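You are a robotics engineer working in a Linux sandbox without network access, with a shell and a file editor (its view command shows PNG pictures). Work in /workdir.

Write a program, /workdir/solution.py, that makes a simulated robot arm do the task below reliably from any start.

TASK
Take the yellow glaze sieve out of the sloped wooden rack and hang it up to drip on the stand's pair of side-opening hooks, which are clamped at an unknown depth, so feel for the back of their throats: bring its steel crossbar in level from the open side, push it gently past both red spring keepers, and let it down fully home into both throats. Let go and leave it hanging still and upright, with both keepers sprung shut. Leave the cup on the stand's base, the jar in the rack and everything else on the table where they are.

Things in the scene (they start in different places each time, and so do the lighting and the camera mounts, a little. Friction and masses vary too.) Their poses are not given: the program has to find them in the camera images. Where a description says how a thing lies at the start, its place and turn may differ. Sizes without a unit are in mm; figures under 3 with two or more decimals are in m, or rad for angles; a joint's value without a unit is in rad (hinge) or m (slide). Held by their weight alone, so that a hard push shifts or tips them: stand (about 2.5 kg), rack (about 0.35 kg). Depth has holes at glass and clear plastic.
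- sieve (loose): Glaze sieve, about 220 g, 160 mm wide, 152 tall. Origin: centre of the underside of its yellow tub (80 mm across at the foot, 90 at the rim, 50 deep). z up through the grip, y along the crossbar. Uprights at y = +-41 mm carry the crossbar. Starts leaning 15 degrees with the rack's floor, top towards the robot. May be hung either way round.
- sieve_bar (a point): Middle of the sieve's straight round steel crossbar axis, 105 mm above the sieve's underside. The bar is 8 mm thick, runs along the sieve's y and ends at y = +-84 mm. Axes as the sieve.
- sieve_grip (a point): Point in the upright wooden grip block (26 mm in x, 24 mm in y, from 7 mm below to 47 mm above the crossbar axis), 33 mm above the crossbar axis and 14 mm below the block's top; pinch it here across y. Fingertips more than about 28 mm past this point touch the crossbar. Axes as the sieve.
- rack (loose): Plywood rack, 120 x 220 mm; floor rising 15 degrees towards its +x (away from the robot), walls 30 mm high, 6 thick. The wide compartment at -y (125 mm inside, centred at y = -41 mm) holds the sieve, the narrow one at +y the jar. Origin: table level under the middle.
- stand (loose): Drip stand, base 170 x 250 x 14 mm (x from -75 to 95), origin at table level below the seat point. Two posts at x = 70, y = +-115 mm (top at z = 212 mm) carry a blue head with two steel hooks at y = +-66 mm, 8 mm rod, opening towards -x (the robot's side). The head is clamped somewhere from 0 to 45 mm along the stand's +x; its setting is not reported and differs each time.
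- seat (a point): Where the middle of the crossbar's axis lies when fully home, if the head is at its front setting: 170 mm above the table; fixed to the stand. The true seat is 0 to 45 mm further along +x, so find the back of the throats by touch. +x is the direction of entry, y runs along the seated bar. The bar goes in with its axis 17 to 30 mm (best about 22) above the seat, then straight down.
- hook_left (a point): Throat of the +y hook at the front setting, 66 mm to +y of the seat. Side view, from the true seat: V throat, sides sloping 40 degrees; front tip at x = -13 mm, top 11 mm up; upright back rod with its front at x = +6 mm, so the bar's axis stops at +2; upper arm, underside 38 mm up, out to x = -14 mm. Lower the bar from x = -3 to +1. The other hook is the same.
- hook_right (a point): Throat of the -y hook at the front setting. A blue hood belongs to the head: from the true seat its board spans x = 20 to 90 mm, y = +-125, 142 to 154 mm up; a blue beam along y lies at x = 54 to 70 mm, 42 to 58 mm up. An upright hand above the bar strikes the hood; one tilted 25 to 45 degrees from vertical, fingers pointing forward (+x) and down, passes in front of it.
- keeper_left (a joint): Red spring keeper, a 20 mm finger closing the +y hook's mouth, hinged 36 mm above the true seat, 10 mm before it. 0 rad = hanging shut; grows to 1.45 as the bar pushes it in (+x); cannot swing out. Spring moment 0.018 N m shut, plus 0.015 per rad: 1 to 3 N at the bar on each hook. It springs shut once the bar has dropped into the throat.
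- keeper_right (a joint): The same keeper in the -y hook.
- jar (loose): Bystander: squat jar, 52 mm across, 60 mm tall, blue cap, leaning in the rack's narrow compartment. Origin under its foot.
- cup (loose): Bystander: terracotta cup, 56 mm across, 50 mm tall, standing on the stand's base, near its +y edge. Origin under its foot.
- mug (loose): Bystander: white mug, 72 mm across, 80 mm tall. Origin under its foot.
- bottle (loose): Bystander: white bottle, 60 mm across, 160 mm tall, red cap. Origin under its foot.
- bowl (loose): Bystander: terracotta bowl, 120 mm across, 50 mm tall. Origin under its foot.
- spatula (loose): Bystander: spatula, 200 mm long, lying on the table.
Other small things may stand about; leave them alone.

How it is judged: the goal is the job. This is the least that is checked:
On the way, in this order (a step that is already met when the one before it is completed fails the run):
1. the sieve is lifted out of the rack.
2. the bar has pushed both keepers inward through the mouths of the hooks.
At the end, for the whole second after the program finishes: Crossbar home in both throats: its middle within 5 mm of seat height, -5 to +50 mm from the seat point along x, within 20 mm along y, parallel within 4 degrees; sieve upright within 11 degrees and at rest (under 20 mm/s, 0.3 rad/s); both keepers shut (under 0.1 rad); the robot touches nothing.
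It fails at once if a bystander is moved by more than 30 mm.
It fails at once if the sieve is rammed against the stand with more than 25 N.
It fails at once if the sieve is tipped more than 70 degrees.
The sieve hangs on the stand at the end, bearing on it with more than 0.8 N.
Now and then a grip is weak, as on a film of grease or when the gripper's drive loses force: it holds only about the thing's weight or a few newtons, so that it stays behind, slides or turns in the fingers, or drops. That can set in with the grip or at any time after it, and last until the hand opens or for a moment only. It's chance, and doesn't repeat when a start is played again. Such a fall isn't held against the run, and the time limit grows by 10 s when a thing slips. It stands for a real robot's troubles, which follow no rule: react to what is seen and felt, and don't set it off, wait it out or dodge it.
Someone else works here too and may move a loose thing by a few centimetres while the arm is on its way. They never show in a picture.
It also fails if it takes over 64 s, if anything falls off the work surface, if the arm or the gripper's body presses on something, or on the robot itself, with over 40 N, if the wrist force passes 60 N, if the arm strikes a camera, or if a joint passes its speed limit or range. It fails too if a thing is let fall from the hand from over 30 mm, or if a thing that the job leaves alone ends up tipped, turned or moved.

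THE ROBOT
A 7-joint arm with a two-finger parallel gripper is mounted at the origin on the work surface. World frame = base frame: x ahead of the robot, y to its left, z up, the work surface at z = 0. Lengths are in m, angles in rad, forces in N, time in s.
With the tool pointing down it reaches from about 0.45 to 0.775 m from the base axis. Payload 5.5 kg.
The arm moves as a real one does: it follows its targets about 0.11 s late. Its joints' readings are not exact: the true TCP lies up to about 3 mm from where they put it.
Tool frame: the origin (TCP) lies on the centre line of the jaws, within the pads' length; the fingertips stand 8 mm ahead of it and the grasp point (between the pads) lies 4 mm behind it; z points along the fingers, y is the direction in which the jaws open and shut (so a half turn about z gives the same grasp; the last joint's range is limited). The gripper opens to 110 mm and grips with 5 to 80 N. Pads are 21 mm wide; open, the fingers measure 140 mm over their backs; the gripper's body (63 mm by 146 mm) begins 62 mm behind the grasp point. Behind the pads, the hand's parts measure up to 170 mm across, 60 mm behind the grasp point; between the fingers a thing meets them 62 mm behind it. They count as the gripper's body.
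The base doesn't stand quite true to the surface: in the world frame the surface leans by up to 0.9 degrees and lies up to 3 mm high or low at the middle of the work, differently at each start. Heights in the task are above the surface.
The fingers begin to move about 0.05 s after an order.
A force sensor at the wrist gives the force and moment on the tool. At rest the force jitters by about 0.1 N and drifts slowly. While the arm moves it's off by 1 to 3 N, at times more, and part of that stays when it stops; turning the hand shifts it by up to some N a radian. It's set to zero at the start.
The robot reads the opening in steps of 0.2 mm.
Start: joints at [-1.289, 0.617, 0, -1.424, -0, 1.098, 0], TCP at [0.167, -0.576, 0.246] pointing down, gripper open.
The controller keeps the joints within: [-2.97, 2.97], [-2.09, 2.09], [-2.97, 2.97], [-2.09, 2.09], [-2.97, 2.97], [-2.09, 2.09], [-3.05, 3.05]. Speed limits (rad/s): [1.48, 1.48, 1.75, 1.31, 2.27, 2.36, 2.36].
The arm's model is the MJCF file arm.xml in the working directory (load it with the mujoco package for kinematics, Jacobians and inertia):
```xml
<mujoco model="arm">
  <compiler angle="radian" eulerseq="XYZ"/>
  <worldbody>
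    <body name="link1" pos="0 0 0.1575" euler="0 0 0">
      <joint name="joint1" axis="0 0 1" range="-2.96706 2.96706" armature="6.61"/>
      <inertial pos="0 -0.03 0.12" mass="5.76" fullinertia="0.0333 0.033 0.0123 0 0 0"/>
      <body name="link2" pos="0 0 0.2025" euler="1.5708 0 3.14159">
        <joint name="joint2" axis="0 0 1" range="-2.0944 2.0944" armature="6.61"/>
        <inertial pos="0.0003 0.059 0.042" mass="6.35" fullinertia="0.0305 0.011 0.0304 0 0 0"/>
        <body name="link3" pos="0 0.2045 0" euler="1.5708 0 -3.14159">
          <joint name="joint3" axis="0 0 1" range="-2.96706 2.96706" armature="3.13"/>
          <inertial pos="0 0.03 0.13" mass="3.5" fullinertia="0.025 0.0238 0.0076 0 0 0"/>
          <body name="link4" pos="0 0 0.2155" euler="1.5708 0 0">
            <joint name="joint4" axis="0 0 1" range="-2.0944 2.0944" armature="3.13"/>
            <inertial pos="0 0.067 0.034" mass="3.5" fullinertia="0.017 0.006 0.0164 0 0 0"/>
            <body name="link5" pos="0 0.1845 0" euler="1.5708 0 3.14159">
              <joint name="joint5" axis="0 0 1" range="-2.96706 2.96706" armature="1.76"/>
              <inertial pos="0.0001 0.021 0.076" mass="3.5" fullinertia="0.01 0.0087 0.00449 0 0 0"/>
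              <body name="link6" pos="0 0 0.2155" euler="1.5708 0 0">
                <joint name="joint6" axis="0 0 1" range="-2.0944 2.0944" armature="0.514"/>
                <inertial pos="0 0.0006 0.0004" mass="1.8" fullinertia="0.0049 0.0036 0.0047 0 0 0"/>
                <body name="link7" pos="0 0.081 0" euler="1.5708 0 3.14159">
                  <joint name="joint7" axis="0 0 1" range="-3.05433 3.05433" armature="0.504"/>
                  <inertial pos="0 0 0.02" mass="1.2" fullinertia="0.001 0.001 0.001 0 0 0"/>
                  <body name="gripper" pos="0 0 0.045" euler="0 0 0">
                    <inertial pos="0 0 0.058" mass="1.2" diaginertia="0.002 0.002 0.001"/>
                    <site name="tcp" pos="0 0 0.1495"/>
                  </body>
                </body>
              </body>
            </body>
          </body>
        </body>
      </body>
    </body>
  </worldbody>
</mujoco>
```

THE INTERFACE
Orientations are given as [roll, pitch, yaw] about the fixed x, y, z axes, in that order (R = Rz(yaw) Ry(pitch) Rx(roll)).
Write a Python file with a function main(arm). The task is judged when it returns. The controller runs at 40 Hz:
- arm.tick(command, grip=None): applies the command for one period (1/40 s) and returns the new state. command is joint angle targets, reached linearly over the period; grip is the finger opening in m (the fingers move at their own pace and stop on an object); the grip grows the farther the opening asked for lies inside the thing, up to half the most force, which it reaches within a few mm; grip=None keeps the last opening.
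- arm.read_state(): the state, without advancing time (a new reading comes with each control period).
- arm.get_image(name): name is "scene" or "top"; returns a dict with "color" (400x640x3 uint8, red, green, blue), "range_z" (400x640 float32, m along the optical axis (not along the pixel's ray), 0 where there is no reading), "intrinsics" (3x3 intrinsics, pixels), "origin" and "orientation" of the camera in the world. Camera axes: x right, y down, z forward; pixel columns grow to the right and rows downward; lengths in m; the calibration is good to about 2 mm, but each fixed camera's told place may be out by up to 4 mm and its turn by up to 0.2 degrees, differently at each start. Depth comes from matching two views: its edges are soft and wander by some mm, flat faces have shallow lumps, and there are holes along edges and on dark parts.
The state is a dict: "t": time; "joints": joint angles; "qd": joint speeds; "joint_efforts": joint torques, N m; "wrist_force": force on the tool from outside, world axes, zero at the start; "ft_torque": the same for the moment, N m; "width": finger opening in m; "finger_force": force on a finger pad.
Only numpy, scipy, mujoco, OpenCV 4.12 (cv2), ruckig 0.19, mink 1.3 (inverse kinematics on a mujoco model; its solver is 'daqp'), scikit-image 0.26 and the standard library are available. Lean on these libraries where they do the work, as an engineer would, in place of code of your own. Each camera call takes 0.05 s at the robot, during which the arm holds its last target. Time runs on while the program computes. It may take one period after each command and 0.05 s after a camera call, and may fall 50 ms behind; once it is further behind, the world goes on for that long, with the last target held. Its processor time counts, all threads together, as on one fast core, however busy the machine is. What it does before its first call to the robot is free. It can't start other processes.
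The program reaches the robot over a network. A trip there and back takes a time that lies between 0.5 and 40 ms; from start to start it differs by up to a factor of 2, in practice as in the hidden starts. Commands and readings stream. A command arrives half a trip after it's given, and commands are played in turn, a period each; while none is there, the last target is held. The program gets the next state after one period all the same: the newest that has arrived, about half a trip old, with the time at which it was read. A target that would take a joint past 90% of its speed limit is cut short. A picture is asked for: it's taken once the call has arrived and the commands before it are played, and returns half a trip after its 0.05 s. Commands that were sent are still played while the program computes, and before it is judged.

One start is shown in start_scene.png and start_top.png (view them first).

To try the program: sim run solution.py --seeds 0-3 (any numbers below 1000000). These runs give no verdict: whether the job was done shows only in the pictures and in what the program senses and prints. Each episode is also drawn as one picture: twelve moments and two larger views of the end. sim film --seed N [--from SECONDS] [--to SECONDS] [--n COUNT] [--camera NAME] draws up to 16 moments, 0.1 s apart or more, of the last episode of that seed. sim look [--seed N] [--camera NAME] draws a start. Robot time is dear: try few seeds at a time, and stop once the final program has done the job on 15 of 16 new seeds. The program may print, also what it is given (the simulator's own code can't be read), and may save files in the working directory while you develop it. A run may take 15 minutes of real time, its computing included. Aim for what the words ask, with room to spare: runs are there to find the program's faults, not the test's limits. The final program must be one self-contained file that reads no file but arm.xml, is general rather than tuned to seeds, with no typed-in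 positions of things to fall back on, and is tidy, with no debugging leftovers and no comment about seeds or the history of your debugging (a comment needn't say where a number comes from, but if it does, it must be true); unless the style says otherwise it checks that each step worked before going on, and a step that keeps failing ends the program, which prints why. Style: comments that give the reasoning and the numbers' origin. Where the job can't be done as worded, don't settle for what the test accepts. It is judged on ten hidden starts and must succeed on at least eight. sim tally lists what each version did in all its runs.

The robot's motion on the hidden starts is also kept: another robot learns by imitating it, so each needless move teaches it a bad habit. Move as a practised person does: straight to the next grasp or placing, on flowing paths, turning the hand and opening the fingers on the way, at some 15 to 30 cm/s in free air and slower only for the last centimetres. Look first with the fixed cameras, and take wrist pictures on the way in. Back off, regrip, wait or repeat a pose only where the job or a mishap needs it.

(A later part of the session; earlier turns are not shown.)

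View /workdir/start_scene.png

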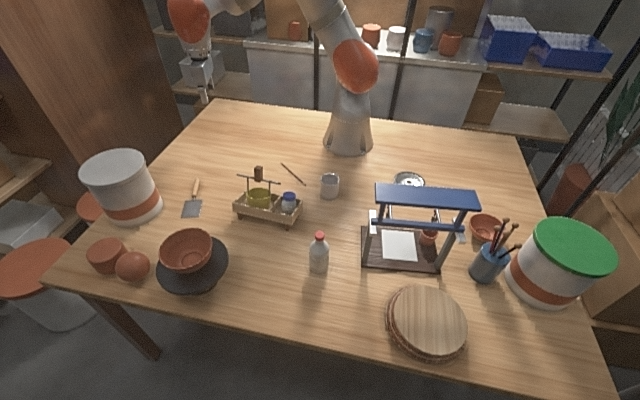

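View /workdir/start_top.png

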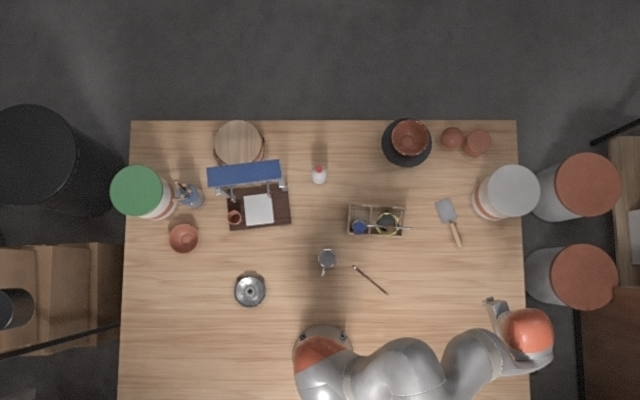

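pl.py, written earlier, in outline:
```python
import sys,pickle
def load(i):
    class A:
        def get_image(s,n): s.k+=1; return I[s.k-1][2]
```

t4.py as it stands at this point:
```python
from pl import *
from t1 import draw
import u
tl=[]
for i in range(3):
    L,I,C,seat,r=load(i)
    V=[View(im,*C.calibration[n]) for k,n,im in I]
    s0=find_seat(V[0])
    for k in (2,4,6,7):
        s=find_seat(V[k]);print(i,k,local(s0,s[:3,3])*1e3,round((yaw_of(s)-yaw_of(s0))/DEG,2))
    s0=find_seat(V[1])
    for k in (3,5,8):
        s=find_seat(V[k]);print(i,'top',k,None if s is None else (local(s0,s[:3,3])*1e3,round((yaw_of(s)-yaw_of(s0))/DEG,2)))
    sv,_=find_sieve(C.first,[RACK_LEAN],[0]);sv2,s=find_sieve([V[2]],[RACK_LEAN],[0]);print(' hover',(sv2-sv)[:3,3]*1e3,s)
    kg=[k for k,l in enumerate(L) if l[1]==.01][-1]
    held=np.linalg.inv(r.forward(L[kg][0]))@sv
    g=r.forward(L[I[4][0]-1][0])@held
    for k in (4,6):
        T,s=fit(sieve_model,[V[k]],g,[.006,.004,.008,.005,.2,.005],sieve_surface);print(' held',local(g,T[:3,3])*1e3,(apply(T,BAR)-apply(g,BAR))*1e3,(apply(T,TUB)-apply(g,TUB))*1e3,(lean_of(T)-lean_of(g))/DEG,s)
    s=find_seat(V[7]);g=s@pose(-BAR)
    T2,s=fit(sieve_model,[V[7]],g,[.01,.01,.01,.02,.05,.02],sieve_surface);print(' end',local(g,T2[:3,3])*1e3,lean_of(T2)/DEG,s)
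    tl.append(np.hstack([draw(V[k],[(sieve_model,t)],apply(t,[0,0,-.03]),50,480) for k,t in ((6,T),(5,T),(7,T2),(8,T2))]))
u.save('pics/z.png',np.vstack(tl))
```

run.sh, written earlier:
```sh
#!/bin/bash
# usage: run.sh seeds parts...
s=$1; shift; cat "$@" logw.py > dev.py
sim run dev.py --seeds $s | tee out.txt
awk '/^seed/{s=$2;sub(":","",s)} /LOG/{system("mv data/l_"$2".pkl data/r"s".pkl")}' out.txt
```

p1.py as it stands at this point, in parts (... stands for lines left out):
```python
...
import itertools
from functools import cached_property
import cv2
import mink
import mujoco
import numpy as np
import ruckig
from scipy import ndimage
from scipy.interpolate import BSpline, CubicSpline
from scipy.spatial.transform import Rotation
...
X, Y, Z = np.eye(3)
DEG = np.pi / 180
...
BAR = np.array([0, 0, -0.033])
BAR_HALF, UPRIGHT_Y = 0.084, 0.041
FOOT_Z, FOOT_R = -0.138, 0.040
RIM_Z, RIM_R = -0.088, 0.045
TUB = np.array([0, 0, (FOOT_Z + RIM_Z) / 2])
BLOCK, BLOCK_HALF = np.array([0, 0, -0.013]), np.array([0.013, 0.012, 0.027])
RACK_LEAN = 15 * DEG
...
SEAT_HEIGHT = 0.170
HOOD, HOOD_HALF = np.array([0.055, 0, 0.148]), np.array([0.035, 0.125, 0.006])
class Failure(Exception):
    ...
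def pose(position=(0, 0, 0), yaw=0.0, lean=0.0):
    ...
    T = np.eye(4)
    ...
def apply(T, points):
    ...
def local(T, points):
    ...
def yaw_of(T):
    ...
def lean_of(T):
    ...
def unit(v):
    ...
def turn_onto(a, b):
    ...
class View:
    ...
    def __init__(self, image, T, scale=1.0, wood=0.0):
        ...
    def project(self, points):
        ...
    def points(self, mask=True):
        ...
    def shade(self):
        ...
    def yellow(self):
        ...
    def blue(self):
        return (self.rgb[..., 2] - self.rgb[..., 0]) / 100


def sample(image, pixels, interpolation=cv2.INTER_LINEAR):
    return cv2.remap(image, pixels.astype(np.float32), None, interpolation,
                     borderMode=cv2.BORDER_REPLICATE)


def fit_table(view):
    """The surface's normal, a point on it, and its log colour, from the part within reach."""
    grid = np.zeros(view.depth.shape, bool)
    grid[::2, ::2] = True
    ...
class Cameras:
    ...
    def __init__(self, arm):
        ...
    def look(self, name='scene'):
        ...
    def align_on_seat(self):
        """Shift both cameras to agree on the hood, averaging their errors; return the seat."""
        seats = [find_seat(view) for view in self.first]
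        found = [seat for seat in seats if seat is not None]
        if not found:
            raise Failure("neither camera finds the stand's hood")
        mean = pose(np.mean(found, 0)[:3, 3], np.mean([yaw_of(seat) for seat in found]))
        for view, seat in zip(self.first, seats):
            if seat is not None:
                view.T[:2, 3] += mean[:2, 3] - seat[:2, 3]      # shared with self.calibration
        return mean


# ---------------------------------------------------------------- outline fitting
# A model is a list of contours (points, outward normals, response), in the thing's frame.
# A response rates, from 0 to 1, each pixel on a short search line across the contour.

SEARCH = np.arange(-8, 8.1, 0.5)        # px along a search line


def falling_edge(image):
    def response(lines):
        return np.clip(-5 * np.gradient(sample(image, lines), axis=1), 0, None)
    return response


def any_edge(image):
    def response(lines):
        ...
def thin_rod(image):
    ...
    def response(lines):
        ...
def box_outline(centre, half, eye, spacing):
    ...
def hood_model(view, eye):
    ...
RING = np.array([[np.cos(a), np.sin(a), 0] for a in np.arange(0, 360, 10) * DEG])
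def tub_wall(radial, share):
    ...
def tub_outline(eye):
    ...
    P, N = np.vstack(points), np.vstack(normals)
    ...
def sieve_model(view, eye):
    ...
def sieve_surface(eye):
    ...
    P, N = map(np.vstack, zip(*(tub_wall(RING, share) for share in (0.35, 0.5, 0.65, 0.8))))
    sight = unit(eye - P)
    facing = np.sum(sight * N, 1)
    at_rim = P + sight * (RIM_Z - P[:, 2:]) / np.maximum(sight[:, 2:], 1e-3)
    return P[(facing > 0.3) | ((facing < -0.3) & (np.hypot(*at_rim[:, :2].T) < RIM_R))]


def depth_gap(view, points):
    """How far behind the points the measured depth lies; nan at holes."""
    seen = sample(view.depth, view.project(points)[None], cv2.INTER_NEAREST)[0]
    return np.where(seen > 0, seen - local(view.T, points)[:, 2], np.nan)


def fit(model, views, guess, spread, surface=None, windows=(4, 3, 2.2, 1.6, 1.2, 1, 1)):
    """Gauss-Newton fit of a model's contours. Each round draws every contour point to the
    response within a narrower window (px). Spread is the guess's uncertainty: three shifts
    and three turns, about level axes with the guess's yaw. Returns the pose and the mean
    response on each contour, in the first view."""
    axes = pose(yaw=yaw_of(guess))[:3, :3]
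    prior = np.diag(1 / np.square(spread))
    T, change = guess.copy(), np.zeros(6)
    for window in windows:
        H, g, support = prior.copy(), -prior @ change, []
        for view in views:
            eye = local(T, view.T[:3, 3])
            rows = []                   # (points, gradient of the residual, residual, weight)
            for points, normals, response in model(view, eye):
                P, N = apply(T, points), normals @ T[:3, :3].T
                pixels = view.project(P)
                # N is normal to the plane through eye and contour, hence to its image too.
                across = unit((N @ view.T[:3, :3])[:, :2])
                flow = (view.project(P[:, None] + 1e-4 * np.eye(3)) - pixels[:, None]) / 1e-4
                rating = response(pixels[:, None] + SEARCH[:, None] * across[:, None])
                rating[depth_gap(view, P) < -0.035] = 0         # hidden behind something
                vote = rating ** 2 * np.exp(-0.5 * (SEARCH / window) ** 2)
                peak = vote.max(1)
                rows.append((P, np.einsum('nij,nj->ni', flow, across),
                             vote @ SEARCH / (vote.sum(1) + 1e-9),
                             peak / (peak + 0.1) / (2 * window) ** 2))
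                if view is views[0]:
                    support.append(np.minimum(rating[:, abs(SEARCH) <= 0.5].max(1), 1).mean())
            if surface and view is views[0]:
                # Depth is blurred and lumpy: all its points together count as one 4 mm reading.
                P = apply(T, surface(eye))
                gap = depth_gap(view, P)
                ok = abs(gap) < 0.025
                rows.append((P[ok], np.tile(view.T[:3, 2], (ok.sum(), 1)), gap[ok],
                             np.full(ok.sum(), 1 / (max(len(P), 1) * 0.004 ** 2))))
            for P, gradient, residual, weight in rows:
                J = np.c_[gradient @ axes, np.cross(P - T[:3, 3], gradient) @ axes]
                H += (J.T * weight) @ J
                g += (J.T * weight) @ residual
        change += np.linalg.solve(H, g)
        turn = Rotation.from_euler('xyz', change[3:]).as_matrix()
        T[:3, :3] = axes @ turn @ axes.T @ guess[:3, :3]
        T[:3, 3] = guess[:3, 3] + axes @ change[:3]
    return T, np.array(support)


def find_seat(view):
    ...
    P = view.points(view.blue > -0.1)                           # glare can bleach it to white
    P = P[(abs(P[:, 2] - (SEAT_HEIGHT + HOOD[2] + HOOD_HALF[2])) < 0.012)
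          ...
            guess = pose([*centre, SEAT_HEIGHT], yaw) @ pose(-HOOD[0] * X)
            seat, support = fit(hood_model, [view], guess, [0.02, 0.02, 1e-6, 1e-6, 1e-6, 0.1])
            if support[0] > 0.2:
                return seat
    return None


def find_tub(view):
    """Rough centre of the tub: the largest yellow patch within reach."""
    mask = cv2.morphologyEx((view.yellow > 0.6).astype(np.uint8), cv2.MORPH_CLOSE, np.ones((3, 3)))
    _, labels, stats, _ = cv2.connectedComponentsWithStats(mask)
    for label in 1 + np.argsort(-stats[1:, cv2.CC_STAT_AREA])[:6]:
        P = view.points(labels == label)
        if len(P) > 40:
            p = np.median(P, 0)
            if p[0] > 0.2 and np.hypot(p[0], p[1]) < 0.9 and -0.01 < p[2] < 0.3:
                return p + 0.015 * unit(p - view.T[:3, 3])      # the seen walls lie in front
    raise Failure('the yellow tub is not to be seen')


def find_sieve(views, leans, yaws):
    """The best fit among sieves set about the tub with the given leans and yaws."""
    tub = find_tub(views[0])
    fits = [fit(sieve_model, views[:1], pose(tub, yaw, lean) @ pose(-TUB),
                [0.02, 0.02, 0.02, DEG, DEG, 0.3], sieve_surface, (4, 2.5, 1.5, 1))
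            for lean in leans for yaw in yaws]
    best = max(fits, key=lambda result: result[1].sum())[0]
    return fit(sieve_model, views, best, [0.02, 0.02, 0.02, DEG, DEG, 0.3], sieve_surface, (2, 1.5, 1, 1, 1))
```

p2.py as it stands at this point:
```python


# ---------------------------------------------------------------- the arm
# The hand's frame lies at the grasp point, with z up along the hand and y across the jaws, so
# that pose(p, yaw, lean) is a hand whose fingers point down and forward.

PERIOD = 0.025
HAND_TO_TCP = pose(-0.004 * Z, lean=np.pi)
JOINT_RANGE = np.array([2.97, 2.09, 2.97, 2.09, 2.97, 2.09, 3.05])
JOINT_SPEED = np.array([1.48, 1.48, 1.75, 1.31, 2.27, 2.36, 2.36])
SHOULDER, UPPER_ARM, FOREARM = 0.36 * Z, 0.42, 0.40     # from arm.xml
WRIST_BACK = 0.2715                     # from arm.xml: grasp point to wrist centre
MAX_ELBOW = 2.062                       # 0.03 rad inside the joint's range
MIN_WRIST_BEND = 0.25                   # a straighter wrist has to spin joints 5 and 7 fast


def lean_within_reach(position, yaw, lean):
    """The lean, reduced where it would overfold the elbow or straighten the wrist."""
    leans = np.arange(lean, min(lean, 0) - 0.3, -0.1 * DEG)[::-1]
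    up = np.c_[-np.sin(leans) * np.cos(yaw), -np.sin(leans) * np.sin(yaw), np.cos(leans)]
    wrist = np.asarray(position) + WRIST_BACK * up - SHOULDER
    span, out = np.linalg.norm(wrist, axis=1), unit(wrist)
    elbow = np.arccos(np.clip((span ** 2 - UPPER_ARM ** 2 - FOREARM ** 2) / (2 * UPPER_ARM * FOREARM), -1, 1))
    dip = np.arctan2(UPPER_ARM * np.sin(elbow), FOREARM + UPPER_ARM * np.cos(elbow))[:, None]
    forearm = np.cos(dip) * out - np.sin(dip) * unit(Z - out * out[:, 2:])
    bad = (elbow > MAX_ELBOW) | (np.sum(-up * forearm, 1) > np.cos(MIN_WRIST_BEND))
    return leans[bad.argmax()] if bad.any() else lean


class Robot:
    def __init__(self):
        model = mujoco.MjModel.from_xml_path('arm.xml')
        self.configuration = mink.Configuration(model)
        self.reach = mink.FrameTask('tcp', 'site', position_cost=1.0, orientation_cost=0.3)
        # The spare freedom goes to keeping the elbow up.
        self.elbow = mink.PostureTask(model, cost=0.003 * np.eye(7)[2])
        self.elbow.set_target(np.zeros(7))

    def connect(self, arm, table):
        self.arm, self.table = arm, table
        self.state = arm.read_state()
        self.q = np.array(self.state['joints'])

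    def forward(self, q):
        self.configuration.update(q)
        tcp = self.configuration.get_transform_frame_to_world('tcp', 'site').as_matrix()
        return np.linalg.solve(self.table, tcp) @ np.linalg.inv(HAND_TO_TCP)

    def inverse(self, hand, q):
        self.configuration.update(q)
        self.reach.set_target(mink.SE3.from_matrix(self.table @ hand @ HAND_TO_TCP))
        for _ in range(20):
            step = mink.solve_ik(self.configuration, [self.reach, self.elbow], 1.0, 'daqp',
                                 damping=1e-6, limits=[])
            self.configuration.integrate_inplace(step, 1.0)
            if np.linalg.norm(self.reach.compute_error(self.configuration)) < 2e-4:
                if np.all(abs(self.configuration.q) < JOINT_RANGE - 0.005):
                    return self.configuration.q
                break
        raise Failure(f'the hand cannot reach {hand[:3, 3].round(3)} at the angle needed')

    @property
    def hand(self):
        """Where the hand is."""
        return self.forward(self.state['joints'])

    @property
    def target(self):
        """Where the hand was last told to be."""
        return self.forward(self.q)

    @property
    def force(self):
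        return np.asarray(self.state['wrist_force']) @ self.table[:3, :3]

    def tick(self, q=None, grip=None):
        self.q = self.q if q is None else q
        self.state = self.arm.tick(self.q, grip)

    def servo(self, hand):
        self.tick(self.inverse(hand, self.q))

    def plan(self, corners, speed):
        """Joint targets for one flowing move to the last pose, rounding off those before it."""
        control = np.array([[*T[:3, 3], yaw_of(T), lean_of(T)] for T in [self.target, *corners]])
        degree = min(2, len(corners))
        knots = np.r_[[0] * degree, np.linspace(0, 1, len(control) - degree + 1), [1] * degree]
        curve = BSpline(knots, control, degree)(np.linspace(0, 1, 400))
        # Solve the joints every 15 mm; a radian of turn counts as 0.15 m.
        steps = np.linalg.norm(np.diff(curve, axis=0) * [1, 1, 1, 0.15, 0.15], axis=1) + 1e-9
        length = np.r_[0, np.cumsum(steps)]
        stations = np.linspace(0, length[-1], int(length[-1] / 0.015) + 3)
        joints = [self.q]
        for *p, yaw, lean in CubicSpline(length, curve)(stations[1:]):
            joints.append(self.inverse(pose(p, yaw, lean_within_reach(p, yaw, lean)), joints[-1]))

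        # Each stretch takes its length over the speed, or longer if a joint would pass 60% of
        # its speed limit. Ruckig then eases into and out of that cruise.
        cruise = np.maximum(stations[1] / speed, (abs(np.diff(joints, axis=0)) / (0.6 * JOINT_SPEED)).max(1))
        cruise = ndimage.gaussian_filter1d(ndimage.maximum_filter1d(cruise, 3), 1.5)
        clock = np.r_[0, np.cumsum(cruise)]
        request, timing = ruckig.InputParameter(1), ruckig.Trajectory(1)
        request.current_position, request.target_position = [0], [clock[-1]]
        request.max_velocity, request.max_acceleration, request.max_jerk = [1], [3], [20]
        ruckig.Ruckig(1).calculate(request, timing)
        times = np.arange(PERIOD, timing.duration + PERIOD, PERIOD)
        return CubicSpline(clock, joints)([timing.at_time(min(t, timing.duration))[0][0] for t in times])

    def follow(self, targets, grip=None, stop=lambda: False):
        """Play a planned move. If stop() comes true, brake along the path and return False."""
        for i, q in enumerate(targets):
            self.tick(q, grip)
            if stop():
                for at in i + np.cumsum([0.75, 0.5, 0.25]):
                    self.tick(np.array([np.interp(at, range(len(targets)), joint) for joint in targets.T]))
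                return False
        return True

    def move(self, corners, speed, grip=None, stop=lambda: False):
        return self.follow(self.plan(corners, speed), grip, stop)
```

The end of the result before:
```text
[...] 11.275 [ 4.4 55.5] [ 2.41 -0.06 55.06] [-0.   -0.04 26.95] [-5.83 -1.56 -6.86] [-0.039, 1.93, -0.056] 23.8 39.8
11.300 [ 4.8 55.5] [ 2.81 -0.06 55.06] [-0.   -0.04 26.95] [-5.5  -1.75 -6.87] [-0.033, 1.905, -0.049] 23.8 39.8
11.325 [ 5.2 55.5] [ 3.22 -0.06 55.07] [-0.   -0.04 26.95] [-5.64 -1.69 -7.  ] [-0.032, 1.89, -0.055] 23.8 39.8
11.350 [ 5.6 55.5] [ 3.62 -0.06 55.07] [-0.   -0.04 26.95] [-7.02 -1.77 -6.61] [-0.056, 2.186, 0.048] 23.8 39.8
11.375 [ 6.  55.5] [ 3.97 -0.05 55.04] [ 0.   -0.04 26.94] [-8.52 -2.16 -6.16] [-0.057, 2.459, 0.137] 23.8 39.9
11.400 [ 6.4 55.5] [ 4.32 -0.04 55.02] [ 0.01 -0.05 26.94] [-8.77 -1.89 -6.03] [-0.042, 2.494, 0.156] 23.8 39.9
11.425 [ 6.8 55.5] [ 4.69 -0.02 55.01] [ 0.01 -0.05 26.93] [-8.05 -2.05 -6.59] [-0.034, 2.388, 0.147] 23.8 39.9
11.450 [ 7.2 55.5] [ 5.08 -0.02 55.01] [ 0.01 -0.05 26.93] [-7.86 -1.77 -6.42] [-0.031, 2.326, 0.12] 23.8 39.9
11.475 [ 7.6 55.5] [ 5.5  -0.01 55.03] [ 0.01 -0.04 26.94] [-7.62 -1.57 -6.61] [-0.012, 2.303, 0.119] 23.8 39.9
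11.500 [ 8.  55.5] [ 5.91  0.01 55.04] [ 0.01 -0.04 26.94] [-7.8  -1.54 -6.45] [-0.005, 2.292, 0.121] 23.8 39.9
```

```bash
cd /workdir; python - <<'E'
s=open('p1.py').read()
def rep(a,b):
    global s
    assert s.count(a)==1,a
    s=s.replace(a,b)
rep('''        return (self.rgb[..., 2] - self.rgb[..., 0]) / 100
''','''        return (self.rgb[..., 2] - self.rgb[..., 0]) / 100

    @cached_property
    def foreground(self):
        """The least depth within 3 px, which spans the holes along an edge."""
        return cv2.erode(np.where(self.depth > 0, self.depth, np.float32(9)),
                         cv2.getStructuringElement(cv2.MORPH_ELLIPSE, (7, 7)))

    def hidden(self, points, lines):
        """Which pixels on each point's line show something well in front of that point."""
        return sample(self.foreground, lines, cv2.INTER_NEAREST) < local(self.T, points)[:, 2:] - 0.075
''')
rep('''                rating = response(pixels[:, None] + SEARCH[:, None] * across[:, None])
                rating[depth_gap(view, P) < -0.035] = 0         # hidden behind something
''','''                lines = pixels[:, None] + SEARCH[:, None] * across[:, None]
                rating = response(lines) * ~view.hidden(P, lines)
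''')
rep('''                gap = depth_gap(view, P)
                ok = abs(gap) < 0.025
''','''                pixels = view.project(P)[:, None]
                gap = sample(view.depth, pixels, cv2.INTER_NEAREST)[:, 0] + TUB_DEPTH_BIAS - local(view.T, P)[:, 2]
                ok = (abs(gap) < 0.025) & ~view.hidden(P, pixels)[:, 0]
''')
a=s.index('def depth_gap');b=s.index('def fit(')
s=s[:a]+s[b:]
rep('''SEARCH = np.arange(-8, 8.1, 0.5)        # px along a search line
''','''SEARCH = np.arange(-8, 8.1, 0.5)        # px along a search line
TUB_DEPTH_BIAS = 0.005                  # the hollow tub reads this much too near (checked by touch)
''')
rep('''        found = [seat for seat in seats if seat is not None]
        if not found:
            raise Failure("neither camera finds the stand's hood")
        mean = pose(np.mean(found, 0)[:3, 3], np.mean([yaw_of(seat) for seat in found]))
''','''        mean = mean_seat(seats)
''')
rep('''def find_tub(view):''','''def mean_seat(seats):
    found = [seat for seat in seats if seat is not None]
    if not found:
        raise Failure("the stand's hood is not to be seen")
    # The arm can cut into the top camera's view, so the first camera wins a disagreement.
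    found = [seat for seat in found if np.linalg.norm((seat - found[0])[:3, 3]) < 0.020
             and abs(yaw_of(seat) - yaw_of(found[0])) < 2 * DEG]
    return pose(np.mean(found, 0)[:3, 3], np.mean([yaw_of(seat) for seat in found]))


def find_tub(view):''')
s=s[:s.index('def find_sieve')]+'''def find_sieve(view):
    """The sieve at rest: leaning as in the rack or, after a mishap, however it came to stand."""
    tub = find_tub(view)

    def best(leans, yaws, play):
        spread = [0.02, 0.02, 0.02, play, play, 0.3]
        fits = [fit(sieve_model, [view], pose(tub, yaw, lean) @ pose(-TUB), spread, sieve_surface, (4, 2.5, 1.5, 1))
                for lean in leans for yaw in yaws]
        guess = max(fits, key=lambda result: result[1].sum())[0]
        return fit(sieve_model, [view], guess, spread, sieve_surface, (2, 1.5, 1, 1, 1))

    sieve, support = best([RACK_LEAN], [-0.15, 0.15], 0.5 * DEG)
    if support.min() < GOOD_FIT:
        other, other_support = best([-0.3, 0, 0.3], np.arange(-60, 91, 30) * DEG, 8 * DEG)
        if other_support.sum() > support.sum() + 0.1:
            sieve, support = other, other_support
    print('DBG sieve', (sieve[:3, 3] * 1e3).round(1), np.round([yaw_of(sieve) / DEG, lean_of(sieve) / DEG, sieve[2, 1] / DEG], 1), support.round(2))
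    if support.mean() < POOR_FIT:
        raise Failure('the sieve is not standing where its grip can be seen')
    return sieve if sieve[1, 1] > 0 else sieve @ pose(yaw=np.pi)        # it is the same either way round
'''
rep('''TUB_DEPTH_BIAS = 0.005 ''','''GOOD_FIT, POOR_FIT = 0.35, 0.22         # a sieve in plain view rates 0.4 to 0.7 on each contour
TUB_DEPTH_BIAS = 0.005 ''')
open('p1.py','w').write(s)
E
cat > t4.py <<'E'
from pl import *
np.set_printoptions(precision=2,suppress=True,linewidth=200)
for i in range(3):
    L,I,C,seat,r=load(i)
    V=[View(im,*C.calibration[n]) for k,n,im in I]
    find_sieve(V[0]);sv=find_sieve(V[2])
    kg=[k for k,l in enumerate(L) if l[1]==.01][-1]
    held=np.linalg.inv(r.forward(L[kg][0]))@sv
    g=r.forward(L[I[4][0]-1][0])@held
    for k,d in ((4,pose()),(6,pose()),(6,pose([0,0,.012])),(6,pose(lean=.2)),(6,pose(lean=-.2))):
        T,s=fit(sieve_model,[V[k]],g@d,[.004,.006,.008,.005,.15,.03],sieve_surface);print(' held',(T-g)[:3,3]*1e3,(apply(T,BAR)-apply(g,BAR))*1e3,(apply(T,TUB)-apply(g,TUB))*1e3,np.array([lean_of(T)-lean_of(g),yaw_of(T)-yaw_of(seat)])/DEG,s)
    s=find_seat(V[7]);g=s@pose(-BAR)
    T2,s=fit(sieve_model,[V[7]],g,[.004,.01,.01,.02,.05,.02],sieve_surface);print(' end',local(g,T2[:3,3])*1e3,lean_of(T2)/DEG,s)
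    R=C.table[:3,:3]@seat[:3,:3];S=[l[2] for l in L[I[6][0]+8:-45]]
    F=np.array([s['wrist_force']@R for s in S]);M=np.array([s['ft_torque']@R for s in S])
    print(np.linalg.lstsq(np.c_[F[:,::2],np.ones(len(F))],M[:,1],rcond=None)[0]*1e3)
E
OMP_NUM_THREADS=1 python t4.py
```

```text
DBG sieve [ 530.  -236.8  159.6] [ 4.  15.1 -0. ] [0.56 0.48 0.52]
DBG sieve [ 531.  -236.1  160.7] [ 3.8 15.1  0. ] [0.56 0.55 0.53]
 held [-0.54 -2.64  1.3 ] [-0.7  -2.61  1.31] [-1.09 -2.56  1.32] [-0.28  0.18] [0.32 0.02 0.06]
 held [-0.69 -2.33  0.45] [-0.73 -2.33  0.45] [-0.81 -2.33  0.45] [-0.06  0.17] [0.3  0.04 0.1 ]
 held [-0.51 -2.63  3.4 ] [ 0.03 -2.75  3.4 ] [ 1.34 -3.03  3.39] [0.96 0.2 ] [0.32 0.03 0.08]
 held [-1.76 -2.22  1.12] [-1.2  -2.34  1.11] [ 0.16 -2.63  1.1 ] [1.   0.17] [0.32 0.03 0.08]
 held [ 0.46 -2.44  0.13] [-0.19 -2.32  0.15] [-1.78 -2.03  0.2 ] [-1.16  0.2 ] [0.33 0.03 0.1 ]
 end [-1.08 -0.86  5.54] -0.5056572111324771 [0.46 0.27 0.01]
[-200.11  -88.39  241.6 ]
DBG sieve [548.9 270.3 159.8] [-5.1 15.1  0. ] [0.48 0.58 0.68]
DBG sieve [549.3 270.3 160.3] [-5.1 15.1  0. ] [0.48 0.62 0.68]
 held [-0.38  6.06 -2.72] [-1.26  5.89 -2.7 ] [-3.4   5.5  -2.65] [-1.56  0.62] [0.38 0.2  0.46]
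 held [-1.06  6.15 -3.33] [-1.63  6.05 -3.31] [-3.02  5.82 -3.29] [-1.01  0.87] [0.33 0.17 0.42]
 held [ 0.23  6.64 -0.77] [-0.23  6.57 -0.77] [-1.34  6.39 -0.75] [-0.81  0.73] [0.35 0.18 0.43]
 held [-1.83  5.98 -2.91] [-1.89  5.98 -2.91] [-2.05  5.99 -2.91] [-0.11  0.73] [0.32 0.17 0.42]
 held [-0.01  6.18 -3.02] [-1.07  5.97 -2.99] [-3.63  5.48 -2.93] [-1.87  0.92] [0.35 0.16 0.42]
 end [-0.16  6.82  0.11] -1.623288716651415 [0.55 0.27 0.02]
[-196.89  -92.85  752.42]
DBG sieve [ 559.4 -259.5  160.1] [-5.7 15.1  0. ] [0.67 0.63 0.58]
DBG sieve [ 558.9 -259.6  159.3] [-5.6 15.1 -0. ] [0.66 0.62 0.56]
 held [ 1.28 -0.45 -5.41] [-3.12  0.23 -5.78] [-13.76   1.87  -6.7 ] [-7.75  0.26] [0.44 0.19 0.22]
 held [ 0.45  0.38 -3.73] [-3.03  0.91 -4.08] [-11.47   2.19  -4.93] [-6.14  0.27] [0.44 0.16 0.32]
 held [-0.39  0.68 -2.26] [-3.25  1.1  -2.58] [-10.18   2.13  -3.34] [-5.05  0.33] [0.45 0.16 0.27]
 held [-0.35  0.51 -3.46] [-3.38  0.96 -3.79] [-10.73   2.05  -4.57] [-5.35  0.26] [0.45 0.16 0.3 ]
 held [ 1.    0.26 -4.19] [-2.91  0.87 -4.56] [-12.37   2.32  -5.44] [-6.89  0.31] [0.43 0.16 0.3 ]
 end [0.86 1.64 1.93] -1.3015653640034608 [0.62 0.39 0.02]
[-186.13  -90.88  628.31]
```

```bash
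cd /workdir; python - <<'E'
s=open('p2.py').read()
def rep(a,b):
    global s
    assert s.count(a)==1,a
    s=s.replace(a,b)
rep('''    @property
    def force(self):
        return np.asarray(self.state['wrist_force']) @ self.table[:3, :3]
''','''    def wrench(self, samples=1):
        """Force and moment at the sensor, as two rows, averaged over the latest readings."""
        return np.mean(self.readings[-samples:], 0) @ self.table[:3, :3]

    def bump_guard(self, limit):
        """A test for the force having changed by more than the limit from now on."""
        rest = self.wrench(4)[0]
        return lambda: np.linalg.norm(self.wrench(2)[0] - rest) > limit
''')
rep('''        self.state = self.arm.tick(self.q, grip)
''','''        self.state = self.arm.tick(self.q, grip)
        self.readings.append([self.state['wrist_force'], self.state['ft_torque']])

    def jaws(self, opening, speed):
        """Left to themselves the jaws snap at 0.3 m/s and jolt the sieve, so ramp the order."""
        start = self.state['width']
        for grip in np.linspace(start, opening, int(abs(opening - start) / (speed * PERIOD)) + 2)[1:]:
            self.tick(grip=grip)
''')
rep('''        self.q = np.array(self.state['joints'])
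''','''        self.q = np.array(self.state['joints'])
        self.readings = [[self.state['wrist_force'], self.state['ft_torque']]]
''')
rep('''MAX_ELBOW =''','''SENSOR = 0.1905 * Z                     # link 7's origin, about which moments prove to be read
MAX_ELBOW =''')
open('p2.py','w').write(s)
E
cat > p3.py <<'E'


# ---------------------------------------------------------------- the job

FREE_SPEED, CARRY_SPEED, NEAR_SPEED = 0.30, 0.25, 0.12
JAWS_OPEN, JAWS_SHUT = 0.054, 0.016     # 15 mm clear of each side of the block; 8 mm inside it
HOVER = 0.048                           # leaves the fingertips about 20 mm above the block
HAND_LEAN = 27 * DEG                    # the hood needs 25 to 45; the low end is easier to reach
SEATED_LEAN = 16 * DEG                  # with the bar lowered, this clears the hood by 16 mm
ENTRY_HEIGHT = 0.022
STANDOFF = 0.042                        # the bar meets the hooks' tips 22 mm before the seat
HOOK_Y, BASE_TOP = 0.066, 0.014
WEIGHT = 2.2                            # N
TRIES = 4


class Mishap(Exception):
    """A step went wrong in a way that another try can mend."""


class Blocked(Mishap):
    """The bar met the hooks rather than their mouths."""

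    def __init__(self, too_low):
        super().__init__(f"the bar came in too {'low' if too_low else 'high'}")
        self.too_low = too_low


def shifted(T, offset):
    return pose(offset) @ T


def ease(value, goal, step):
    return value + np.clip(goal - value, -step, step)


class Job:
    def __init__(self, arm):
        self.robot = Robot()
        self.cameras = Cameras(arm)
        self.robot.connect(arm, self.cameras.table)
        self.seat = self.cameras.align_on_seat()
        self.things = self.cameras.first[1].points()    # all that stands on the table
        self.held = None                                # the sieve in the hand's frame
        self.entry_height = ENTRY_HEIGHT
        print('DBG seat', (self.seat[:2, 3] * 1e3).round(1), round(yaw_of(self.seat) / DEG, 1))

    def run(self):
        view, blocked = self.cameras.first[0], False
        for _ in range(TRIES + 1):
            try:
                if self.held is None:
                    self.pick(view or self.cameras.look())
                    self.carry()
                self.line_up()
                self.lower(self.push_in())
                self.let_go()
                return
            except Mishap as mishap:
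                print(f"{self.robot.state['t']:.1f} s: {mishap}")
                view = None
                # One miss of the mouths calls for another height; anything else for a new grip.
                blocked = isinstance(mishap, Blocked) and not blocked
                if isinstance(mishap, Blocked):
                    self.entry_height += 0.005 if mishap.too_low else -0.005
                self.back_out()
                if not blocked:
                    self.set_down()
        raise Failure(f'the sieve is not hung after {TRIES + 1} tries')

    # ---- where things are

    def bar(self, hand):
        """The middle of the held bar, in the seat's frame."""
        return local(self.seat, apply(hand @ self.held, BAR))

    def hand_at(self, x, z, lean=HAND_LEAN):
        """The hand that holds the bar at (x, 0, z) from the seat, square to the hooks."""
        bar, yaw = apply(self.seat, [x, 0, z]), yaw_of(self.seat)
        to_hand = pose(-apply(self.held, BAR))
        reachable = lean
        for _ in range(3):              # the hand's place and the lean it allows depend on each other
            reachable = lean_within_reach((pose(bar, yaw, reachable) @ to_hand)[:3, 3], yaw, lean)
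        return pose(bar, yaw, reachable) @ to_hand

    def at_stand(self, T):
        x, y, _ = local(self.seat, T[:3, 3])
        return x > -0.075 and abs(y) < HOOD_HALF[1]

    def around_stand(self, start, end, gap, height):
        """Corners that keep a move the gap in front of the seat while it is abreast of the
        stand: within 210 mm, half the hood's width plus half the bar's or the hand's."""
        a, b = local(self.seat, start[:3, 3]), local(self.seat, end[:3, 3])
        corners = []
        for side in np.sign(a[1] - b[1]) * np.array([0.21, -0.21]):
            if (a[1] - side) * (b[1] - side) < 0:
                share = (side - a[1]) / (b[1] - a[1])
                p = apply(self.seat, [min(a[0] + share * (b[0] - a[0]), -gap), side, height - SEAT_HEIGHT])
                yaw = yaw_of(start) + share * (yaw_of(end) - yaw_of(start))
                lean = lean_of(start) + share * (lean_of(end) - lean_of(start))
                corners.append(pose(p, yaw, lean_within_reach(p, yaw, lean)))
        return corners

    def tallest_between(self, start, end):
        """Height of the tallest thing that the tub passes over, the sieve and stand aside."""
        a, way = start[:2, 3], end[:2, 3] - start[:2, 3]
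        P = self.things[self.things[:, 2] > 0.03]
        share = np.clip((P[:, :2] - a) @ way / (way @ way), 0, 1)
        P = P[(np.linalg.norm(P[:, :2] - a - share[:, None] * way, axis=1) < 0.075)
              & (np.linalg.norm(P[:, :2] - a, axis=1) > BAR_HALF + 0.025)
              & (abs(local(self.seat, P)[:, 1]) > HOOD_HALF[1] + 0.05) & (P[:, 2] < 0.2)]
        return np.sort(P[:, 2])[-10] if len(P) >= 10 else 0.03         # the top few are noise

    def lost(self):
        return self.robot.state['width'] < 0.020

    def check_grip(self):
        if self.lost():
            raise Mishap('the sieve slipped out of the fingers')

    def load(self, rest, samples):
        """Force, and moment about the bar's middle, since the rest reading, in the seat's axes."""
        force, moment = self.robot.wrench(samples) - rest
        lever = self.robot.hand[:3, :3] @ (apply(self.held, BAR) - SENSOR)
        return np.array([force, moment - np.cross(lever, force)]) @ self.seat[:3, :3]

    # ---- the steps

    def grasp_for(self, sieve):
        """Lean the hand so that the sieve is upright at the hooks, as far as reach allows.
        Beneath the hooks lean further, to keep the gripper's body in front of them."""
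        p, yaw = sieve[:3, 3], yaw_of(sieve)
        beneath = self.at_stand(sieve) and local(self.seat, p)[0] > -0.025
        lean = min(lean_of(sieve) + HAND_LEAN + 12 * DEG * beneath, 50 * DEG)
        return pose(p, yaw, min(lean_within_reach(p + rise * Z, yaw, lean) for rise in (0, HOVER)))

    def pick(self, view):
        robot = self.robot
        sieve = find_sieve(view)
        for _ in range(TRIES):
            start, hover = robot.target, shifted(self.grasp_for(sieve), HOVER * Z)
            distance = np.linalg.norm((hover - start)[:3, 3])
            if distance < 0.012:
                break
            corners = self.around_stand(start, hover, 0.11, max(start[2, 3], hover[2, 3]))
            if not robot.move(corners + [hover], FREE_SPEED, JAWS_OPEN, robot.bump_guard(15)):
                raise Failure('the hand met something on its way to the sieve')
            sieve = find_sieve(self.cameras.look())     # it may have been moved meanwhile

        grasp = self.grasp_for(sieve)
        if not robot.move([shifted(grasp, 0.7 * HOVER * Z), grasp], NEAR_SPEED, JAWS_OPEN, robot.bump_guard(7)):
            raise Mishap('the fingers met something above the grip')
        robot.jaws(JAWS_SHUT, 0.09)
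        for _ in range(3):              # the fingers run this far behind their order
            robot.tick()
        print('DBG grip', round(robot.state['t'], 1), round(robot.state['width'] * 1e3, 1), round(robot.state['finger_force'], 1))
        if abs(robot.state['width'] - 2 * BLOCK_HALF[1]) > 0.004:
            raise Mishap('the jaws did not close squarely on the grip block')
        # The pads centre and square the block, which leaves only the difference in lean.
        self.held = pose(lean=lean_of(sieve) - lean_of(grasp))

    def carry(self):
        robot = self.robot
        start, entry = robot.target, self.hand_at(-STANDOFF, self.entry_height)
        if self.at_stand(start):
            # Come out from under the hooks before rising past them.
            corners = [shifted(start, 0.012 * Z)] + [self.hand_at(-STANDOFF, self.bar(start)[2] + rise)
                                                     for rise in (0.014, 0.02)]
        else:
            corners = self.around_stand(start, entry, 0.06, entry[2, 3])
            height = max(self.tallest_between(start, (corners + [entry])[0]) + 0.04 - FOOT_Z, start[2, 3] + 0.1)
            top = shifted(start, (height - start[2, 3]) * Z)
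            # The first corner keeps the lift straight until the tub is above the rack's walls.
            corners = [shifted(start, 0.01 * Z), top] + self.around_stand(top, entry, 0.06, height)
        bumped = robot.bump_guard(12)
        if not robot.move(corners + [entry], CARRY_SPEED, stop=lambda: self.lost() or bumped()):
            self.check_grip()
            raise Mishap('the sieve met something on its way to the hooks')

    def line_up(self):
        """Look whether the stand is still where it was, and how the sieve sits in the hand."""
        robot = self.robot
        views = [self.cameras.look(name) for name in ('top', 'scene')][::-1]    # scene last, at rest
        seat = mean_seat([find_seat(view) for view in views])
        hand = robot.target
        expected = hand @ self.held
        seen, support = max((fit(sieve_model, views[:1], guess, [0.004, 0.006, 0.008, 0.005, 0.15, 0.005], sieve_surface)
                             for guess in (expected, pose(expected[:3, 3] - 0.012 * Z, yaw_of(hand)))),
                            key=lambda result: result[1].sum())
        off = (apply(seen, BAR) - apply(expected, BAR)) @ seat[:3, :3]
        print('DBG line', round(robot.state['t'], 1), (local(self.seat, seat[:3, 3]) * 1e3).round(1), 'off', (off * 1e3).round(1), np.round([lean_of(expected) / DEG, lean_of(seen) / DEG, lean_of(hand) / DEG], 1), support.round(2))
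        self.seat = seat
        if support[0] < 0.12 or off[2] < -0.012 or abs(lean_of(seen) - lean_of(expected)) > 20 * DEG:
            raise Mishap('the sieve has slid in the fingers')
        # The pads fix the sieve sideways, so an offset that way is the cameras' own error and
        # applies to the stand too. Half hidden, its height is seen only to about 3 mm, so a
        # small offset in height counts for little.
        self.seat = seat @ pose(-off[1] * Y)
        trust = np.array([0.5, 0, np.interp(abs(off[2]), [0.004, 0.008], [0.3, 0.9])])
        bar = apply(expected, BAR) + seat[:3, :3] @ (trust * off)
        self.held = np.linalg.inv(hand) @ pose(bar, yaw_of(hand), lean_of(seen)) @ pose(-BAR)
        x, y, z = self.bar(hand)
        if abs(x + STANDOFF) > 0.010 or np.hypot(y, z - self.entry_height) > 0.012 \
                or abs(yaw_of(hand) - yaw_of(seat)) > 2 * DEG:
            robot.move([self.hand_at(-STANDOFF, self.entry_height)], NEAR_SPEED)

    def push_in(self):
        """Push the bar past the keepers until it touches the back rods. Returns the bar's x
        there and the wrist's reading with the sieve hanging free.

        The keepers take 3 to 5 N and the stand was found to give way at about 6, so no force
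        threshold tells the back from the keepers. But the keepers' force changes smoothly, while
        the back adds a step, 18 mm after they are first felt. Both show best in the moment at
        the wrist, which is several times less noisy than the force."""
        robot = self.robot
        start = robot.target
        x = self.bar(start)[0]
        first = self.hand_at(x, self.entry_height)
        shift, turn = (start - first)[:3, 3], np.array([yaw_of(start) - yaw_of(first), lean_of(start) - lean_of(first)])
        lever = (start[:3, :3] @ (SENSOR - apply(self.held, BAR)))[2]
        speed, rest, keepers, pushes = 0.0, None, None, []
        for tick in itertools.count(1):
            here = self.bar(robot.hand)[0]
            past = 0 if keepers is None else here - keepers
            speed = ease(speed, 0.009 if past > 0.011 else 0.028, 0.004)
            x += speed * PERIOD
            hand = self.hand_at(x, self.entry_height)
            fade = (1 + np.cos(np.pi * min(tick / 18, 1))) / 2          # finish lining up on the way
            robot.servo(pose(hand[:3, 3] + fade * shift, *([yaw_of(hand), lean_of(hand)] + fade * turn)))
            self.check_grip()

            pushes.append(robot.wrench()[1] @ self.seat[:3, 1] / lever)     # N at the bar
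            here = self.bar(robot.hand)[0]
            step = pushes[-1] - min(pushes[-4:]) if tick > 12 else 0
            if keepers is None:
                if step > 0.5:
                    keepers, rest = here, (12 * robot.wrench(12) - 3 * robot.wrench(3)) / 9
                elif here > 0.004:
                    raise Mishap('the keepers were not felt')
                continue
            force = self.load(rest, 2)[0]
            if past > 0.012 and step > 0.5:
                print('DBG keepers', round(keepers * 1e3, 1), 'back', round(here * 1e3, 1), force.round(1))
                return here, rest
            if -force[0] > (5.5 if past < 0.004 else 8):
                raise Blocked(too_low=force[2] > 0)
            if past > 0.027:
                raise Mishap('the back of the throats was not felt')

    def lower(self, touch):
        """Let the bar down until each end bears squarely on its hook, giving way to the slopes."""
        robot = self.robot
        back, rest = touch
        x, _, z = self.bar(robot.target)
        top, lean = z, lean_of(robot.target)
        upright = np.clip(-lean_of(self.held), SEATED_LEAN, 45 * DEG)
        ends = np.zeros((2, 2))         # how far the +y and the -y end have given way, in x and z
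        speed, landed, settled = 0.0, False, 0
        for _ in range(int(5 / PERIOD)):
            force, moment = self.load(rest, 3)
            difference = np.array([-moment[2], moment[0]]) / HOOK_Y
            loads = (force[::2] + np.array([difference, -difference])) / 2      # rows and columns as ends
            drop = top - self.bar(robot.hand)[2]
            if not landed and drop > 0.011 and self.load(rest, 1)[0][2] > 1.0:
                landed = True
                z += 0.0008             # most of what the arm has yet to follow
                print('DBG landed', (self.bar(robot.hand) * 1e3).round(1), 'drop', round(drop * 1e3, 1))
            if landed:
                # Each end springs at about 2 N/mm; with the arm's lag, 2.5 mm/s per N is stable.
                ends += 0.0025 * PERIOD * np.clip(loads - [0, WEIGHT], -3, 3)
                home = np.all(loads[:, 1] > WEIGHT / 2) and np.all(abs(loads[:, 0]) < 0.25 * loads[:, 1])
                settled = settled + 1 if home else 0
                if settled == 4:
                    break
            else:
                speed = ease(speed, 0.03 if top - z < 0.014 else 0.01, 0.004)
                z -= speed * PERIOD
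                x = ease(x, back - 0.0024, 0.0012)      # the throat's bottom is 2 mm before the back
            if drop > 0.040:
                raise Mishap('the bar found no bottom in the throats')
            # Turn about the bar on the way down, so that the sieve hangs plumb when let go.
            share = (1 - np.cos(np.pi * min((top - z) / 0.017, 1))) / 2
            (dx, dz), (yaw, roll) = ends.mean(0), (ends[0] - ends[1]) * [-1, 1] / (2 * HOOK_Y)
            pivot, twist = self.seat @ pose([x + dx, 0, z + dz]), np.eye(4)
            twist[:3, :3] = Rotation.from_rotvec(np.clip([roll, 0, yaw], -4 * DEG, 4 * DEG)).as_matrix()
            robot.servo(pivot @ twist @ np.linalg.inv(pivot) @ self.hand_at(x + dx, z + dz, lean + share * (upright - lean)))
            if self.lost():
                return                  # it can only have dropped into the throats
        print('DBG seated', round(robot.state['t'], 1), settled, (ends * 1e3).round(1).tolist(), loads.round(1).tolist(), 'drop', round(drop * 1e3, 1))
        if not landed:
            raise Mishap('the bar found no bottom in the throats')

    def let_go(self):
        robot = self.robot
        robot.jaws(0.040, 0.07)
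        away = shifted(robot.target, 0.055 * Z - 0.045 * self.seat[:3, 0])
        robot.move([away], 0.18, JAWS_OPEN)
        self.held = None
        view = self.cameras.look()
        home = mean_seat([find_seat(view)]) @ pose(-BAR)
        seen, support = fit(sieve_model, [view], home, [0.004, 0.01, 0.01, 0.02, 0.05, 0.02], sieve_surface)
        off = local(home, seen[:3, 3])
        print('DBG end', (off * 1e3).round(1), round(lean_of(seen) / DEG, 1), support.round(2), 'stand', (local(find_seat(self.cameras.first[0]), find_seat(view)[:3, 3]) * 1e3).round(1))
        if support[0] < 0.2 or np.any(abs(off) > [0.012, 0.018, 0.010]):
            raise Mishap('the sieve is not seen hanging in the throats')
        print('The sieve hangs in both throats.')

    # ---- after a mishap

    def back_out(self):
        """Withdraw the bar from the hooks the way it came."""
        if self.held is not None and self.at_stand(self.robot.target):
            x, _, z = self.bar(self.robot.target)
            if x > 0.005 - STANDOFF:
                out = shifted(self.robot.target, -(x + STANDOFF) * self.seat[:3, 0])
                if not self.robot.move([out], 0.06, stop=self.robot.bump_guard(14)):
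                    raise Failure('the bar is caught in the hooks')

    def set_down(self):
        """Free the hand for a new grip, first standing the sieve down if it is still held."""
        robot = self.robot
        if self.held is not None and not self.lost():
            for _ in range(6):
                robot.tick()
            hand, rest = robot.target, robot.wrench(4)
            lean = max(-lean_of(self.held), SEATED_LEAN)
            floor = pose([*hand[:2, 3], -FOOT_Z - 0.005], yaw_of(hand), lean)
            robot.move([floor], 0.04, stop=lambda: self.lost() or (robot.wrench(2) - rest)[0, 2] > 0.8 * WEIGHT)
        self.held = None
        robot.jaws(JAWS_OPEN, 0.12)
        robot.move([shifted(robot.target, max(0.2 - robot.target[2, 3], 0.01) * Z)], NEAR_SPEED)


def main(arm):
    try:
        Job(arm).run()
    except Failure as failure:
        print(f'Stopped: {failure}.')
E
bash run.sh 0-5 p1.py p2.py p3.py | grep -v drawn
```

```text
seed 0: ran (14.83 s, 0.17 s of it while the program computed)
  peaks (forces smoothed over 0.04 s; joint_speed as a share of its limit): {'wrist_N': 7.16, 'joint_speed': 0.62}
  printed:
    DBG seat [587.6 265.8] -11.4
    DBG sieve [ 530.  -236.8  159.6] [ 4.  15.1 -0. ] [0.56 0.48 0.52]
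    DBG sieve [ 530.9 -236.2  160.5] [ 4.1 15.1 -0. ] [0.57 0.56 0.52]
    DBG grip 4.3 23.8 39.8
    DBG line 7.8 [ 0.5 -0.1  0. ] off [-1.  -2.3 -2.3] [-0.  -1.7 27. ] [0.38 0.03 0.11]
    DBG keepers -17.2 back 1.5 [-3.8 -0.  -3.2]
    DBG landed [-1.  -0.1 -1.6] drop 23.6
    DBG seated 12.3 4 [[-0.2, -0.6], [1.7, -1.3]] [[-0.1, 3.2], [0.0, 1.3]] drop 24.7
    DBG end [-0.3  1.6  3.8] -0.1 [0.49 0.29 0.  ] stand [0.3 0.1 0. ]
    The sieve hangs in both throats.
    LOG f92cf6 t 13.475
seed 1: ran (16.98 s, 0.12 s of it while the program computed)
  peaks (forces smoothed over 0.04 s; joint_speed as a share of its limit): {'wrist_N': 5.9, 'joint_speed': 0.63}
  printed:
    DBG seat [ 602.3 -272.9] 10.5
    DBG sieve [548.9 270.3 159.8] [-5.1 15.1  0. ] [0.48 0.58 0.68]
    DBG sieve [549.1 270.4 160.1] [-5.  15.1  0. ] [0.47 0.62 0.67]
    DBG grip 5.5 24.2 39.7
    DBG line 9.1 [0.4 0.3 0. ] off [-1.   7.3 -3.2] [-0.  -1.2 27. ] [0.36 0.16 0.32]
    DBG keepers -18.5 back -0.2 [-4.   0.2 -2.6]
    DBG landed [-2.6  0.   2.4] drop 19.6
    DBG seated 14.5 4 [[-0.6, -3.2], [3.9, -3.3]] [[-0.1, 2.0], [0.3, 1.8]] drop 22.8
    DBG end [0.4 0.4 1. ] -0.9 [0.51 0.3  0.  ] stand [-0.  0.  0.]
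    The sieve hangs in both throats.
    LOG 77aefe t 15.6333
seed 2: ran (17.43 s, 0.07 s of it while the program computed)
  peaks (forces smoothed over 0.04 s; joint_speed as a share of its limit): {'wrist_N': 7.57, 'joint_speed': 0.67}
  printed:
    DBG seat [535.5 176.3] -9.9
    DBG sieve [ 559.4 -259.5  160.1] [-5.7 15.1  0. ] [0.67 0.63 0.58]
    DBG sieve [ 559.  -259.5  159.4] [-5.7 15.1 -0. ] [0.66 0.64 0.56]
    DBG grip 4.6 24.0 39.6
    DBG line 7.9 [ 1.8 -0.1 -0. ] off [-0.4 -0.5 -4.6] [ 0.  -3.3 27. ] [0.37 0.13 0.31]
    9.2 s: the bar came in too high
    DBG line 10.2 [-0.  -0.5 -0. ] off [ 1.4 -0.4 -0.7] [-3.3 -3.6 27. ] [0.38 0.19 0.32]
    DBG keepers -19.7 back -1.0 [-3.8  0.1 -3.1]
    DBG landed [-3.4 -0.  -3.9] drop 20.9
    DBG seated 14.9 4 [[-0.4, -1.3], [3.1, -2.4]] [[-0.2, 2.7], [0.3, 1.4]] drop 22.8
    DBG end [0.  1.4 3.2] -1.0 [0.6  0.35 0.02] stand [ 0.7  0.2 -0. ]
    The sieve hangs in both throats.
    LOG d93d16 t 16.0833
seed 3: ran (1.52 s, 0.12 s of it while the program computed)
  peaks (forces smoothed over 0.04 s; joint_speed as a share of its limit): {'wrist_N': 0.03, 'joint_speed': 0.0}
  printed:
    DBG seat [ 580.5 -216.3] 1.9
    DBG sieve [493.4 206.8 159.4] [-1.3 15.2  0.1] [0.44 0.61 0.56]
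    Stopped: the hand cannot reach [ 0.355 -0.128  0.253] at the angle needed.
    LOG f77da6 t 0
seed 4: stopped at 14.66 s: the force at the wrist passed 60 N (14.66 s, 0.11 s of it while the program computed)
  peaks (forces smoothed over 0.04 s; joint_speed as a share of its limit): {'wrist_N': 62.49, 'joint_speed': 0.6}
  printed:
    DBG seat [539.6 255.4] 10.7
    DBG sieve [ 530.6 -290.2  160.9] [11.1 15.2 -0.1] [0.58 0.52 0.6 ]
    DBG sieve [ 530.4 -290.3  160.2] [10.6 15.2 -0.1] [0.61 0.44 0.57]
    DBG grip 4.1 23.8 39.9
    DBG line 7.2 [ 0.6 -0.2 -0. ] off [-1.  -0.5 -8.1] [ 0.  -3.5 27. ] [0.19 0.06 0.08]
    8.5 s: the bar came in too low
    DBG line 9.6 [-0.2 -0.3  0. ] off [-0.1 -0.8 -1.9] [-3.5 -5.4 27. ] [0.13 0.04 0.06]
    10.9 s: the bar came in too low
    LOG 51fe1f t 14.65
seed 5: stopped at 13.42 s: the force at the wrist passed 60 N (13.42 s, 0.06 s of it while the program computed)
  peaks (forces smoothed over 0.04 s; joint_speed as a share of its limit): {'wrist_N': 60.52, 'joint_speed': 0.61}
  printed:
    DBG seat [ 522.9 -205.9] -4.8
    DBG sieve [538.1 261.8 158.1] [-10.8  15.2   0.1] [0.45 0.53 0.57]
    DBG sieve [537.3 261.7 157.5] [-11.2  15.2   0.1] [0.46 0.59 0.59]
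    DBG grip 5.5 23.8 39.9
    DBG line 8.4 [0.5 0.3 0. ] off [-0.2 -0.  -8.6] [-0.3 -3.  26.7] [0.17 0.09 0.13]
    9.7 s: the bar came in too low
    DBG line 10.7 [ 2.6 -0.4  0. ] off [ 0.5  0.2 -4.5] [-2.7 -3.  27. ] [0.11 0.07 0.08]
    10.7 s: the sieve has slid in the fingers
    LOG ca7076 t 13.4167
6 run
```

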